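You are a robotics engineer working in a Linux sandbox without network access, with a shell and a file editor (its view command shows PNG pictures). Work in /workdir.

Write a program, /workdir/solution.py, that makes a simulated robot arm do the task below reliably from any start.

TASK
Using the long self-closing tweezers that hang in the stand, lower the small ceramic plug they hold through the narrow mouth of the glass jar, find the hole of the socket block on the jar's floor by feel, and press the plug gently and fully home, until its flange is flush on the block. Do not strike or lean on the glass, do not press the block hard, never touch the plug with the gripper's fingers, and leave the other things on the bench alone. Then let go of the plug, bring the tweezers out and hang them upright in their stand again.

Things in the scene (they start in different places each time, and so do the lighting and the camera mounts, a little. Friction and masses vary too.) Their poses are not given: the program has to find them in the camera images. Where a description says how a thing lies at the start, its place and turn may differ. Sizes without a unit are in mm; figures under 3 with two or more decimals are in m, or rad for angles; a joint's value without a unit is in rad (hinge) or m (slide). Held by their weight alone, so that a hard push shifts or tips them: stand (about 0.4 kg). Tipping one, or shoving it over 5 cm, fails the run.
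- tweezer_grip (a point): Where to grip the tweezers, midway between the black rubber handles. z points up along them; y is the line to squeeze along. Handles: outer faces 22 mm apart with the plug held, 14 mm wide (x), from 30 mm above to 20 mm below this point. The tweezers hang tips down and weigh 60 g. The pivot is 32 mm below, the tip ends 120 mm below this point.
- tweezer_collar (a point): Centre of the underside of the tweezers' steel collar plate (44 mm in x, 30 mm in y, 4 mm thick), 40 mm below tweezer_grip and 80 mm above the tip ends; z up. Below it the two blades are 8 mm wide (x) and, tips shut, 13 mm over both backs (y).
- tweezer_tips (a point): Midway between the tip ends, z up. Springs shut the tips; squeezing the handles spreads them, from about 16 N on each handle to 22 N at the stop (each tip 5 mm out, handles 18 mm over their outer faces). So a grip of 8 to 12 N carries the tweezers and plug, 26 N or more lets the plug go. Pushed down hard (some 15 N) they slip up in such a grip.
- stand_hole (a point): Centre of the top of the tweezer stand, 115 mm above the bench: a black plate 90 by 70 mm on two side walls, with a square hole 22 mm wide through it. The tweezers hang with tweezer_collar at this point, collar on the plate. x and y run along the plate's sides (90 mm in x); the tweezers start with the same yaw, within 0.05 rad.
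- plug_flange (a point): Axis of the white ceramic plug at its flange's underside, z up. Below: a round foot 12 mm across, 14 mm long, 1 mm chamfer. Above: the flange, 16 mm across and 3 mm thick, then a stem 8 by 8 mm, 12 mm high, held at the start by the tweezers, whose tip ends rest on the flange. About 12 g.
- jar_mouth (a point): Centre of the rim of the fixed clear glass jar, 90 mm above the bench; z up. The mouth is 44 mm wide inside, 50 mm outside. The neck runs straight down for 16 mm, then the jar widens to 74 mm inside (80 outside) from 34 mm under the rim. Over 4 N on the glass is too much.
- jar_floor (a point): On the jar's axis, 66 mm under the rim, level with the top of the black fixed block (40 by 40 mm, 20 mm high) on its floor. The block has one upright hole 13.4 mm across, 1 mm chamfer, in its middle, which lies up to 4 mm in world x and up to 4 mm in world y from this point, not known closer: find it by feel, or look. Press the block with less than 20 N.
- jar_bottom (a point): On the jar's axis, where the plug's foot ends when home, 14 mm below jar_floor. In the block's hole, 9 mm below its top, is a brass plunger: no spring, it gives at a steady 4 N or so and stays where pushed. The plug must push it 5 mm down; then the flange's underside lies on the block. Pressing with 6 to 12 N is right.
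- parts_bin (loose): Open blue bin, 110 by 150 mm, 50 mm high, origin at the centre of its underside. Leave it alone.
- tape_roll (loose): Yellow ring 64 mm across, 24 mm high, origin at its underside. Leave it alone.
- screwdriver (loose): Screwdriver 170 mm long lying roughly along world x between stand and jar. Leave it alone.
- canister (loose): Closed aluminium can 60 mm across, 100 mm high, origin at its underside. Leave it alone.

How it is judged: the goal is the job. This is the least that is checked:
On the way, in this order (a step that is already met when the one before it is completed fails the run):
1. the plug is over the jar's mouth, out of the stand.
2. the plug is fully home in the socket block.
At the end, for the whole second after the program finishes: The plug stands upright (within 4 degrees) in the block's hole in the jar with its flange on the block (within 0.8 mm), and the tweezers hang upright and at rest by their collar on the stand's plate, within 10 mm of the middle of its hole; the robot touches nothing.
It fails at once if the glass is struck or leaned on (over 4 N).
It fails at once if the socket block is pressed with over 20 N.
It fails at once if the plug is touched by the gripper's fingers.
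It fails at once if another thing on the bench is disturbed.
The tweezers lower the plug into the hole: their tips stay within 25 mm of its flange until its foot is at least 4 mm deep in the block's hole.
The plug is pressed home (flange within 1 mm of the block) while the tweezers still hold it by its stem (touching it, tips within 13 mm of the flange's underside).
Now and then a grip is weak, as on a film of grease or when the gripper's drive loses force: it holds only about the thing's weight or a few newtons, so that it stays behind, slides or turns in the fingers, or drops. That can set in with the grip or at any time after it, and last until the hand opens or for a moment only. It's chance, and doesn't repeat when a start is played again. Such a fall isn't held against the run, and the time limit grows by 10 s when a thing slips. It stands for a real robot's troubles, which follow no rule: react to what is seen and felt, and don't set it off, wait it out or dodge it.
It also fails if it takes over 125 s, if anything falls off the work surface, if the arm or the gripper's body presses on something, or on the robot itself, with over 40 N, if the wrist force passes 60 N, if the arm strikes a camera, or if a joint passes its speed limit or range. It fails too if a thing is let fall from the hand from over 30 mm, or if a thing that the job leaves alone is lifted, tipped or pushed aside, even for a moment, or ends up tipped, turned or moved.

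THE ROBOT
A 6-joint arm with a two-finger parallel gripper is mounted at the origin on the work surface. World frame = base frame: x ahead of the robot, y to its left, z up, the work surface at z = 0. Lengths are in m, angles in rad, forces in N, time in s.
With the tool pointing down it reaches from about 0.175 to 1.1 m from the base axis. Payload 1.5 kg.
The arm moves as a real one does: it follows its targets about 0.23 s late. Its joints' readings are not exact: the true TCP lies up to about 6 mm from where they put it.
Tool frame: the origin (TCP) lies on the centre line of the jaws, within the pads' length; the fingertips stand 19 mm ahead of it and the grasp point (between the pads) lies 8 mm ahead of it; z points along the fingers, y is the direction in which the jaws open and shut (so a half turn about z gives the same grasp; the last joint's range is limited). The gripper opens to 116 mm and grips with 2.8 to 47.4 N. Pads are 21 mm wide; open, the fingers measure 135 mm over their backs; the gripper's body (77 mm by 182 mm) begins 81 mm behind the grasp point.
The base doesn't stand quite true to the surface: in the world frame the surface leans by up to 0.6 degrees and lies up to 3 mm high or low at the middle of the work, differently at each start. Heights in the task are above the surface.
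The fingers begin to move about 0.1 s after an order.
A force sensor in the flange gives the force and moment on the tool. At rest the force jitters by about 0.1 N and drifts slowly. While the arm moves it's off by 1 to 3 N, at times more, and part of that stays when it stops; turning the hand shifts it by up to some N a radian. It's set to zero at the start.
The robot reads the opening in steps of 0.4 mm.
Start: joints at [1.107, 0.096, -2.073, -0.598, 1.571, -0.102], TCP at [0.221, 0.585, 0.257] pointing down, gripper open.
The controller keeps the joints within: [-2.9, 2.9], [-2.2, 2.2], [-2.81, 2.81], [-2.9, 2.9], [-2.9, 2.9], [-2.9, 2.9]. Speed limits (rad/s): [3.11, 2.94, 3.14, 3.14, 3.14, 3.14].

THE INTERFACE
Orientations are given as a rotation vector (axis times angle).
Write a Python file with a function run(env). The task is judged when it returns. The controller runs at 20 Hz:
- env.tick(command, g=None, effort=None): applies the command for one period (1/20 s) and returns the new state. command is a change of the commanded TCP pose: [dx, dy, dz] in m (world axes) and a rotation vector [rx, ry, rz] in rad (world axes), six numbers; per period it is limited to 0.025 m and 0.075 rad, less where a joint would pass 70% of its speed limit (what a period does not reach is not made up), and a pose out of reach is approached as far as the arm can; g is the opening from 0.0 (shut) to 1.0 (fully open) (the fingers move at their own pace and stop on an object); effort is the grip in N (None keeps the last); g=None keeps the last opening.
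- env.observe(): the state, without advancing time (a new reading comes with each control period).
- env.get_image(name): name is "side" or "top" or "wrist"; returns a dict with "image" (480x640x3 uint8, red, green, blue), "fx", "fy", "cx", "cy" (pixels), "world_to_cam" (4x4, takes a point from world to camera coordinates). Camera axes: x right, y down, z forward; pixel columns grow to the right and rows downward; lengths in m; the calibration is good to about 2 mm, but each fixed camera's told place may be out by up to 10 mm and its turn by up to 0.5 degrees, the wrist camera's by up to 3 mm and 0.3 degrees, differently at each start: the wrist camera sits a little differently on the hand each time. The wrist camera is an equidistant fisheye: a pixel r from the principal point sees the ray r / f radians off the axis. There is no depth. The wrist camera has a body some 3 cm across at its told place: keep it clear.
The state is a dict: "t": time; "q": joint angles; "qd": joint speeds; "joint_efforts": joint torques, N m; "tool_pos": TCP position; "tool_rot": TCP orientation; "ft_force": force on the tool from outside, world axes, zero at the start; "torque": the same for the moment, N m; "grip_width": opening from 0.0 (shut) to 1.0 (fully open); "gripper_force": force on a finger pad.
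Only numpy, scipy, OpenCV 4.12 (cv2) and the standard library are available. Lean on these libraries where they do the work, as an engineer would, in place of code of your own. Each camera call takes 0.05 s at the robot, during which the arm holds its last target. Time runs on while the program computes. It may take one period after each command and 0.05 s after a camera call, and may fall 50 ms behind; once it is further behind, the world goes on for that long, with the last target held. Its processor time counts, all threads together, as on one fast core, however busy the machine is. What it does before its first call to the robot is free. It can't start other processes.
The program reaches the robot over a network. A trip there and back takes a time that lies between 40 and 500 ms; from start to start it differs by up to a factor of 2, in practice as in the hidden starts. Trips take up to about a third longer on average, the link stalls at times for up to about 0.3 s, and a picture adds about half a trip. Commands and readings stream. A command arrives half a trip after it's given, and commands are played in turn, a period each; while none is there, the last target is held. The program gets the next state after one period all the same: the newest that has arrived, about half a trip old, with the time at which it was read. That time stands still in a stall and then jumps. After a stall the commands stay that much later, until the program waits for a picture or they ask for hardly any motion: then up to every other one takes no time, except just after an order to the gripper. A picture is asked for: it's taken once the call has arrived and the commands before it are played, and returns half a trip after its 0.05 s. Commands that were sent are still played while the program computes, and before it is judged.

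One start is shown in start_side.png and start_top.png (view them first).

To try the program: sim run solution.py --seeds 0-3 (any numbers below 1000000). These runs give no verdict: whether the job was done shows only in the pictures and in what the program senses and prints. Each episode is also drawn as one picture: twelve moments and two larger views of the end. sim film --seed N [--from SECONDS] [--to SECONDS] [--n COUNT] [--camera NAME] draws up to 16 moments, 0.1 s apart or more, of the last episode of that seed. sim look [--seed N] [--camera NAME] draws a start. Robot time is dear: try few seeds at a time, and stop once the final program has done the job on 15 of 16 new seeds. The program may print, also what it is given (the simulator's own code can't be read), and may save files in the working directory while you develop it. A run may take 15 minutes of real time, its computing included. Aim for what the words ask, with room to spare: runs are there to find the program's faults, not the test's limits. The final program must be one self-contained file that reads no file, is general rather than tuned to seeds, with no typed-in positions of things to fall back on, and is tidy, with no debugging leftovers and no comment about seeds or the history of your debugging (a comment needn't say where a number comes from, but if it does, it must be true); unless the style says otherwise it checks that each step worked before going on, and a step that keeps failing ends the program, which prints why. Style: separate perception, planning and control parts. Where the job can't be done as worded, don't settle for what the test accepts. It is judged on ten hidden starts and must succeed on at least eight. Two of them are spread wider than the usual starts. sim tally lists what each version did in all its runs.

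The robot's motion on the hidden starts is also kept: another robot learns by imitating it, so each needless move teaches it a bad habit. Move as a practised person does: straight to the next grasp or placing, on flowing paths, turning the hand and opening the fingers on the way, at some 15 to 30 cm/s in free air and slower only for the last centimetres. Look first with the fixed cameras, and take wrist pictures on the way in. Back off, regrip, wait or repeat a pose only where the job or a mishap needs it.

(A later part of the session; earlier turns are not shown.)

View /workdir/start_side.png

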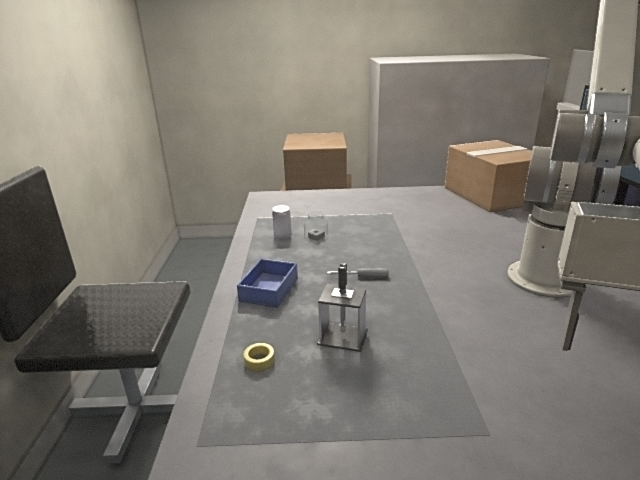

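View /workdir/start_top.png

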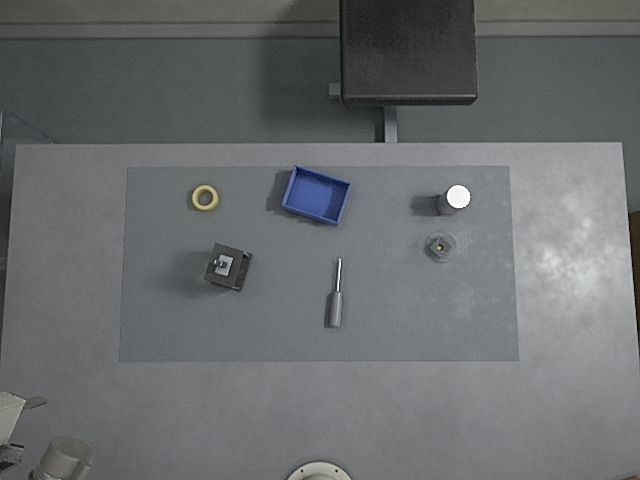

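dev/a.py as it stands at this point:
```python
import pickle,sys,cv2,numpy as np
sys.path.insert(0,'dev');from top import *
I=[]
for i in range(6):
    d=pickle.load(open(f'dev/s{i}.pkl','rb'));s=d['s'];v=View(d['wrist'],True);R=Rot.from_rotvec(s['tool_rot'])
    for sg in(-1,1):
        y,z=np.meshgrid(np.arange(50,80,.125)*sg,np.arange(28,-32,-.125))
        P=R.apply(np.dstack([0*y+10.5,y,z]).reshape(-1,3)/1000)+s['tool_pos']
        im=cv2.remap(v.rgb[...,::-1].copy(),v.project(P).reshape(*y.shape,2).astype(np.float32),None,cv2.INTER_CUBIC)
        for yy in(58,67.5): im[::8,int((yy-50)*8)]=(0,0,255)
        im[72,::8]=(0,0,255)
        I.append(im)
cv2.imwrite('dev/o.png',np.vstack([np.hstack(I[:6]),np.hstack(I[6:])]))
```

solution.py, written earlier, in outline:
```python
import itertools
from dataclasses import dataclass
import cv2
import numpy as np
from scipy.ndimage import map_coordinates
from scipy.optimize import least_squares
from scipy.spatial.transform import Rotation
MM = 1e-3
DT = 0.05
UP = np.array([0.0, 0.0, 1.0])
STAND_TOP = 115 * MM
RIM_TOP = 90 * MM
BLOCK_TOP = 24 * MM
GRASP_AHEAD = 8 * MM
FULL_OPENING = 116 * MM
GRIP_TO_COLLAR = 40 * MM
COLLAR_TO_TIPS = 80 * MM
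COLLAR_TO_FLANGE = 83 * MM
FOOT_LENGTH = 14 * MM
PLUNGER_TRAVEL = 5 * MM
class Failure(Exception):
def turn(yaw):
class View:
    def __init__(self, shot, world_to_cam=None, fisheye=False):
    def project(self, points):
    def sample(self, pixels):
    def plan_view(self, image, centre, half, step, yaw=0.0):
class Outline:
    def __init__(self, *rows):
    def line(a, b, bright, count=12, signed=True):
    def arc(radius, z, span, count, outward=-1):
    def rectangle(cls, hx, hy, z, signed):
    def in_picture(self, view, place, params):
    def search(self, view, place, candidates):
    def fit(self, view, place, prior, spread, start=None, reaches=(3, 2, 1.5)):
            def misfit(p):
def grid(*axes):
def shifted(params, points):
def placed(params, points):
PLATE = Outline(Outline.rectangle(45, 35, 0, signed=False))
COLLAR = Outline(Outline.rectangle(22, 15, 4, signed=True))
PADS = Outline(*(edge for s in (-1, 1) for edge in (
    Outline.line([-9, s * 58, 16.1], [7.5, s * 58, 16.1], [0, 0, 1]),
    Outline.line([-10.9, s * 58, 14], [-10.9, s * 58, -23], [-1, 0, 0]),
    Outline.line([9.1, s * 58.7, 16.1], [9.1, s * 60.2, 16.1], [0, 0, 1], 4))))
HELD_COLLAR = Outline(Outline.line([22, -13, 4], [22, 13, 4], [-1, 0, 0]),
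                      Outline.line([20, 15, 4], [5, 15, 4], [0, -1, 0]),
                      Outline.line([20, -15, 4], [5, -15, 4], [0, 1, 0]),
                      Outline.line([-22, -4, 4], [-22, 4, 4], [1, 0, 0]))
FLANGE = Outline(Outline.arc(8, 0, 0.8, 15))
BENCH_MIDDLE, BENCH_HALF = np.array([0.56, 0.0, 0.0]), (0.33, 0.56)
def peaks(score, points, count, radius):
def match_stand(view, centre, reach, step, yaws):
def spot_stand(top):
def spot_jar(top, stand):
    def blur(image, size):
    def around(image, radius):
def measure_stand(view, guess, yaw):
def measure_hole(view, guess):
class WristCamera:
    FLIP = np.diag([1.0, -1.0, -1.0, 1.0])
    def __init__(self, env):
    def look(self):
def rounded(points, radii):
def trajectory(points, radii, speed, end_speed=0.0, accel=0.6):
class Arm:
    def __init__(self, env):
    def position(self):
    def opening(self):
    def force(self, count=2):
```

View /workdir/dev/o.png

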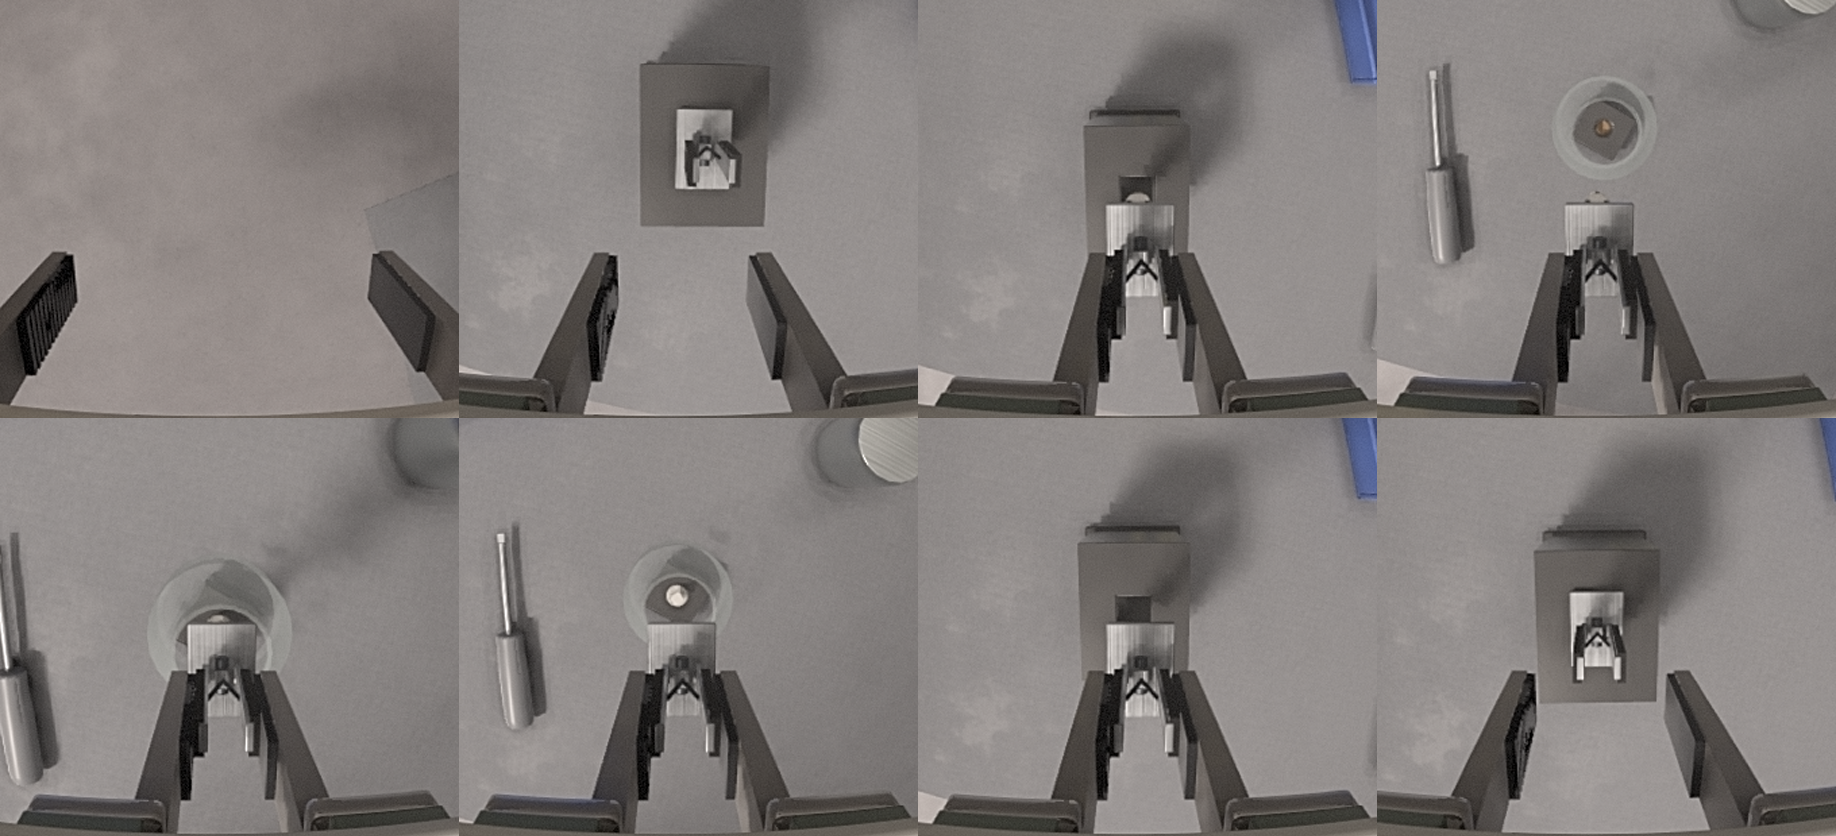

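```bash
cd /workdir; cat > dev/a.py <<'E'
import pickle,numpy as np
np.set_printoptions(precision=2,suppress=True,linewidth=170,floatmode='fixed')
for f,a,b in(('last_1',5.5,6.6),('last_1',20.3,21.6),('last_1',25.4,26.5),('q1',8.9,10.3)):
    log,_=pickle.load(open(f'dev/{f}.pkl','rb'));L=[s for s in log if a<=s['t']<=b];print()
    for s in L: print('%.2f'%s['t'],'%.1f'%(s['cmd'][2]*1000),(s['tool_pos']-L[0]['tool_pos'])*1000,(s['q']-L[0]['q'])[1:4]*1000,s['joint_efforts'][1:4],'%.1f'%s['ft_force'][2])
E
python3 dev/a.py
```

View /workdir/pics/film_15_1.png

```text

5.52 167.2 [0.00 0.00 0.00] [0.00 0.00 0.00] [-9.60  6.58 -3.91] 2.5
5.57 169.1 [ 0.03  0.01 -0.01] [ 0.07  0.01 -0.17] [-9.06  6.39 -3.89] 3.3
5.63 172.6 [ 0.05  0.02 -0.03] [ 0.13  0.01 -0.28] [-8.45  6.11 -3.81] 4.0
5.67 177.4 [ 0.08  0.02 -0.02] [ 0.16  0.04 -0.34] [-8.15  5.94 -3.74] 4.4
5.72 183.1 [ 0.10  0.03 -0.03] [ 0.21  0.06 -0.43] [-7.85  5.73 -3.66] 5.1
5.78 188.9 [ 0.11  0.03 -0.03] [ 0.22  0.05 -0.50] [-7.62  5.53 -3.59] 5.8
5.83 194.7 [ 0.11  0.03 -0.04] [ 0.23  0.05 -0.53] [-9.28  5.65 -3.44] 6.1
5.88 200.4 [ 0.12  0.04 -0.02] [ 0.23  0.07 -0.54] [-15.27   6.27  -2.97] 5.9
5.91 206.2 [ 0.11  0.04 -0.03] [ 0.23  0.05 -0.53] [-22.54   7.02  -2.36] 5.8
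5.96 211.9 [ 0.12  0.02 -0.05] [ 0.25  0.05 -0.53] [-39.27   8.86  -0.82] 6.0
6.01 217.7 [-0.16 -0.05  0.06] [-0.33  0.01  0.94] [-52.90  11.86   0.40] 0.7
6.05 223.5 [-1.48 -0.46  0.25] [-2.62 -0.09  8.17] [-56.56  15.20  -0.58] -0.6
6.13 229.2 [-4.16 -1.24  3.89] [-13.01  -0.08  26.11] [-52.81  24.55  -0.82] -1.6
6.18 235.0 [-5.04 -1.49  8.23] [-21.93   0.81  36.95] [-48.45  27.19  -0.80] -1.6
6.23 240.7 [-4.79 -1.42 14.25] [-31.84   3.95  48.47] [-44.68  26.44  -0.72] -1.2
6.28 246.5 [-3.97 -1.17 20.09] [-40.33   8.01  58.72] [-42.29  25.13  -0.74] -0.7
6.32 252.3 [-2.92 -0.89 26.20] [-48.76  12.66  69.06] [-40.65  23.90  -0.69] -1.5
6.33 258.0 [-2.69 -0.85 27.43] [-50.43  13.62  71.15] [-40.41  23.73  -0.66] -1.7
6.38 263.8 [-1.44 -0.74 34.65] [-60.20  19.38  83.75] [-39.48  22.95  -0.59] -1.0
6.47 269.5 [-0.18 -0.67 46.62] [-77.02  28.96 107.63] [-39.26  23.27  -0.65] -1.4
6.51 275.3 [ 0.01 -0.65 51.57] [-84.25  32.90 118.57] [-39.40  23.75  -0.68] -0.9
6.58 280.1 [ 0.07 -0.63 59.22] [-95.48  39.02 136.08] [-39.54  24.44  -0.70] -0.4

20.34 156.5 [0.00 0.00 0.00] [0.00 0.00 0.00] [-10.43   6.91   0.29] 5.7
20.38 157.4 [-0.00  0.01  0.01] [-0.02 -0.00  0.02] [-10.43   6.90   0.30] 5.7
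20.43 159.3 [-0.00  0.00 -0.01] [0.01 0.00 0.02] [-10.43   6.92   0.31] 5.6
20.48 161.7 [-0.00  0.00  0.02] [-0.04 -0.00  0.03] [-10.44   6.91   0.30] 5.6
20.52 164.2 [0.00 0.02 0.01] [-0.02 -0.00  0.02] [-10.43   6.90   0.29] 5.6
20.57 166.6 [ 0.00  0.00 -0.00] [0.00 0.01 0.01] [-10.44   6.91   0.29] 5.5
20.63 169.0 [-0.00  0.01  0.00] [-0.01  0.00  0.03] [-10.58   6.91   0.29] 5.7
20.69 171.5 [-0.01  0.00 -0.01] [ 0.00 -0.00  0.03] [-13.49   7.16   0.49] 5.6
20.73 173.9 [-0.00  0.02 -0.01] [0.01 0.02 0.07] [-17.45   7.51   0.64] 6.1
20.75 176.3 [-0.07  0.04 -0.04] [-0.04  0.06  0.55] [-21.61   7.88   0.67] 7.5
20.84 178.8 [-0.34  0.13 -0.18] [-0.16  0.18  2.21] [-36.47   9.43   1.61] 12.7
20.87 180.7 [-0.49  0.19 -0.20] [-0.34  0.17  3.00] [-37.87   9.94   1.70] 11.6
20.91 181.5 [-1.00  0.37 -0.14] [-1.23  0.08  5.73] [-39.42  10.99   1.32] 8.3
20.99 182.4 [-2.70  1.00  0.28] [-4.54 -0.13 15.22] [-44.95  13.92  -0.15] -0.4
21.02 184.3 [-3.25  1.18  0.59] [-5.92 -0.13 18.60] [-47.41  15.47  -0.47] -0.5
21.07 187.8 [-4.03  1.51  1.92] [-9.53 -0.16 24.40] [-47.77  18.92  -0.61] -0.6
21.13 192.5 [-4.77  1.83  4.82] [-15.98  -0.18  31.57] [-44.83  23.91  -0.82] -1.5
21.19 197.3 [-4.76  1.86  8.36] [-22.33   0.86  37.75] [-42.26  24.70  -0.91] -1.8
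21.23 202.1 [-4.12  1.57 11.51] [-26.87   2.69  41.77] [-40.23  23.82  -0.79] -1.3
21.27 206.9 [-3.15  1.22 14.82] [-31.12   5.07  45.47] [-38.02  22.55  -0.78] -1.3
21.31 211.7 [-2.36  0.92 17.31] [-34.17   7.01  48.20] [-36.88  21.75  -0.76] -0.7
21.35 216.5 [-1.48  0.59 20.03] [-37.44   9.22  51.25] [-37.17  21.24  -0.68] -0.7
21.43 221.4 [-0.61  0.24 23.70] [-42.26  12.21  57.03] [-41.82  21.90  -0.61] -0.5
21.47 226.2 [-0.55  0.23 25.40] [-45.00  13.43  61.16] [-45.05  22.80  -0.65] -0.8
21.52 231.0 [-0.66  0.27 27.74] [-49.06  14.98  67.48] [-47.16  23.70  -0.70] -1.4
21.58 235.8 [-0.69  0.28 32.03] [-56.20  17.72  77.75] [-46.62  24.21  -0.72] -1.2

25.46 265.5 [0.00 0.00 0.00] [0.00 0.00 0.00] [-7.23 24.60 -4.25] -0.7
25.51 263.5 [0.06 0.18 0.05] [ 0.14  0.20 -0.15] [-7.18 24.57 -4.26] -0.8
25.56 260.0 [0.11 0.33 0.07] [ 0.28  0.36 -0.26] [-7.16 24.59 -4.26] -0.8
25.61 256.2 [0.12 0.48 0.07] [ 0.40  0.48 -0.31] [-7.17 24.59 -4.27] -0.5
25.66 252.3 [0.14 0.60 0.09] [ 0.49  0.58 -0.39] [-7.17 24.62 -4.25] -0.7
25.71 248.4 [0.13 0.70 0.07] [ 0.58  0.63 -0.42] [-6.97 24.57 -4.27] -0.7
25.75 244.5 [0.17 0.76 0.07] [ 0.66  0.67 -0.60] [-6.20 24.34 -4.29] -0.7
25.81 240.6 [ 0.30  0.91 -0.02] [ 1.01  0.64 -1.48] [-4.58 23.02 -4.34] -0.5
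25.86 236.8 [ 0.66  1.06 -0.25] [ 1.86  0.63 -3.37] [-2.72 20.61 -4.40] -0.5
25.91 232.9 [ 1.33  1.31 -0.74] [ 3.51  0.65 -6.71] [-1.52 16.84 -4.41] -0.7
25.95 229.0 [ 2.11  1.57 -1.46] [  5.68   0.66 -10.64] [-1.56 12.71 -4.37] 0.1
26.00 225.1 [ 3.27  1.94 -2.70] [  9.14   0.65 -16.51] [-2.47  7.14 -4.36] 0.1
26.03 221.2 [ 3.96  2.13 -3.93] [ 11.83   0.16 -21.14] [-2.90  5.43 -4.20] 0.3
26.08 217.3 [ 4.24  2.23 -7.01] [ 16.34  -2.31 -28.52] [-3.77  5.53 -4.16] 0.2
26.16 213.5 [  3.20   1.92 -13.81] [ 23.83  -9.02 -39.78] [-5.27  7.90 -4.34] -0.5
26.19 209.6 [  2.53   1.71 -17.14] [ 27.31 -12.46 -45.02] [-5.83  8.82 -4.38] -0.6
26.24 205.7 [  1.60   1.45 -22.03] [ 32.59 -17.43 -52.98] [-9.36 10.12 -4.31] -0.9
26.29 201.8 [  0.83   1.22 -26.32] [ 37.40 -21.61 -59.95] [-10.16  10.48  -4.41] -1.1
26.35 197.9 [  0.42   1.09 -30.29] [ 42.34 -25.35 -67.78] [-7.50  9.62 -4.46] -0.9
26.40 194.1 [  0.48   1.11 -33.20] [ 46.50 -28.00 -75.21] [-5.65  8.71 -4.37] -0.9
26.45 190.2 [  0.62   1.15 -36.20] [ 50.98 -30.56 -82.97] [-4.88  8.14 -4.32] -0.6
26.50 186.3 [  0.71   1.19 -39.47] [ 55.86 -33.23 -90.95] [-5.00  7.94 -4.32] -1.3

8.93 163.2 [0.00 0.00 0.00] [0.00 0.00 0.00] [-40.89   6.49  -2.82] -0.6
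8.97 163.6 [0.01 0.00 0.02] [-0.02  0.02  0.01] [-40.89   6.49  -2.78] -0.5
9.02 164.4 [ 0.02 -0.00  0.02] [-0.02  0.02 -0.01] [-40.90   6.46  -2.77] -0.6
9.07 165.4 [-0.01  0.00 -0.00] [-0.01 -0.02 -0.01] [-40.92   6.47  -2.74] -0.6
9.11 166.7 [0.01 0.01 0.02] [-0.02  0.02  0.00] [-40.91   6.47  -2.73] -0.6
9.16 168.2 [0.02 0.01 0.02] [-0.01  0.03 -0.03] [-40.91   6.46  -2.73] -0.5
9.20 169.9 [ 0.00 -0.00  0.01] [-0.02 -0.00 -0.02] [-40.93   6.47  -2.76] -0.7
9.25 171.8 [-0.00  0.01  0.00] [ 0.00  0.00 -0.01] [-41.36   6.51  -2.73] -0.6
9.28 173.8 [-0.00  0.00 -0.01] [0.01 0.00 0.00] [-41.93   6.56  -2.68] -0.6
9.32 176.0 [0.01 0.01 0.02] [-0.01  0.01 -0.01] [-44.10   6.75  -2.48] -0.5
9.39 178.2 [0.06 0.02 0.33] [-0.51  0.00 -0.01] [-43.41   7.30  -1.87] -1.0
9.46 180.6 [0.21 0.07 1.18] [-1.85 -0.00  0.00] [-43.20   8.28  -0.85] -1.3
9.48 183.0 [0.29 0.10 1.61] [-2.54  0.02  0.08] [-43.21   8.78  -0.48] -0.8
9.53 185.5 [-0.03 -0.01  2.25] [-4.18 -0.00  2.44] [-43.00  10.00  -0.70] -0.9
9.58 188.0 [-0.57 -0.16  2.96] [-6.26  0.01  6.11] [-43.06  11.56  -0.82] -0.5
9.67 190.5 [-1.54 -0.12  4.55] [-10.39  -0.01  12.27] [-42.93  15.01  -0.76] -0.9
9.72 193.0 [-2.15 -0.08  5.74] [-13.34  -0.01  16.33] [-42.71  17.58  -0.76] -0.7
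9.77 195.4 [-2.78 -0.14  7.01] [-16.50   0.00  20.77] [-42.47  20.62  -0.77] -0.3
9.82 197.8 [-3.44 -0.25  8.42] [-19.98  -0.01  25.47] [-42.19  24.00  -0.77] -0.4
9.87 200.0 [-3.82 -0.34 10.18] [-23.61   0.61  30.63] [-42.25  24.79  -0.87] -1.1
9.92 202.2 [-3.51 -0.26 12.64] [-27.36   2.44  35.79] [-42.08  24.19  -0.85] -1.3
9.95 204.2 [-3.07 -0.13 14.57] [-29.94   4.10  39.22] [-41.84  23.54  -0.80] -1.5
10.01 206.1 [-2.15  0.16 18.21] [-34.62   7.35  45.38] [-40.88  22.55  -0.76] -0.7
10.06 207.8 [-1.44  0.37 21.27] [-38.63  10.01  50.67] [-40.35  22.16  -0.74] -0.5
10.12 209.3 [-0.94  0.50 24.52] [-43.24  12.59  56.92] [-40.28  22.27  -0.74] -0.4
10.16 210.6 [-0.77  0.56 26.63] [-46.45  14.17  61.48] [-40.28  22.50  -0.74] -0.4
10.21 211.6 [-0.68  0.59 29.07] [-50.29  15.87  66.93] [-40.16  22.83  -0.77] -0.5
10.26 212.4 [-0.63  0.60 31.43] [-54.08  17.45  72.29] [-39.94  23.02  -0.78] -0.3
```

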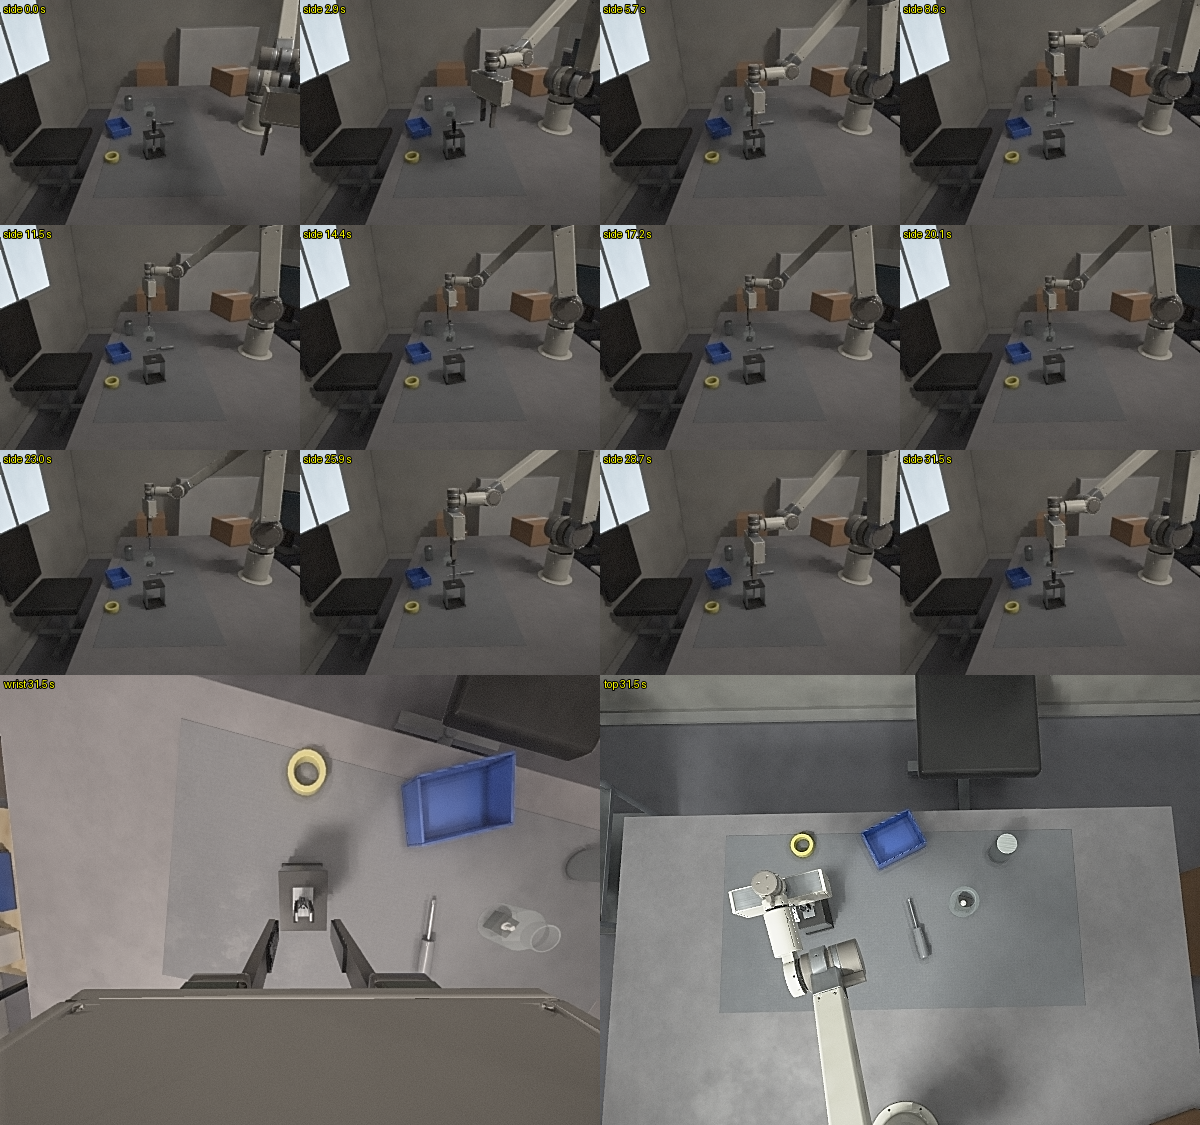

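```bash
cd /workdir; cat > dev/a.py <<'E'
import pickle,numpy as np,sys,cv2
sys.path.insert(0,'.');from solution import *
np.set_printoptions(precision=4,suppress=True,linewidth=170)
log,pics=pickle.load(open('dev/last_1.pkl','rb'))
q=np.array([s['q'] for s in log]);p=np.array([s['tool_pos'] for s in log])
r=p[:,0]*np.cos(q[:,0])+p[:,1]*np.sin(q[:,0]);w=p[:,2]+1j*r
a=[q[:,1],q[:,1]-q[:,2],q[:,1]-q[:,2]+q[:,3]]
print(np.std(a[2]),np.std(q[:,1]-q[:,2]-q[:,3]))
A=np.c_[np.ones(len(q)),np.exp(1j*np.array(a)).T];x=np.linalg.lstsq(A,w,rcond=None)[0];print(x,abs(x),abs(A@x-w).max())
class E:
    def get_image(s,n): return s.p
    def observe(s): return s.p['s']
e=E();e.p=pics[1];cam=WristCamera(e);I=[]
for k in (3,4,5,6):
    e.p=pics[k];w,h=cam.look()
    im=cv2.resize(h.rgb[225:350,290:380,::-1],None,fx=5,fy=5,interpolation=cv2.INTER_CUBIC);im=(255*(im/255)**.6).astype(np.uint8)
    P=np.array([[x,y,z-49.7] for x,z in((7,70),(-7,70),(7,20)) for y in(-11,-8,8,11)]+[[x,y,4-49.7] for x in(-22,22) for y in(-15,0,15)])*MM
    for u in h.project(P): cv2.circle(im,tuple(((u-[290,225]+.5)*5).astype(int).tolist()),2,(0,0,255),-1)
    I.append(im)
cv2.imwrite('dev/o.png',np.hstack(I))
E
python3 dev/a.py
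```

View /workdir/dev/o.png

```text
0.003343977897318627 0.204759150551361
[0.287 +0.j     0.4728-0.j     0.4937-0.j     0.1685+0.2223j] [0.287  0.4728 0.4937 0.279 ] 4.429735349857256e-08
mount [-0.8574 -2.1614 -0.6358] 0.9285714285714286
```

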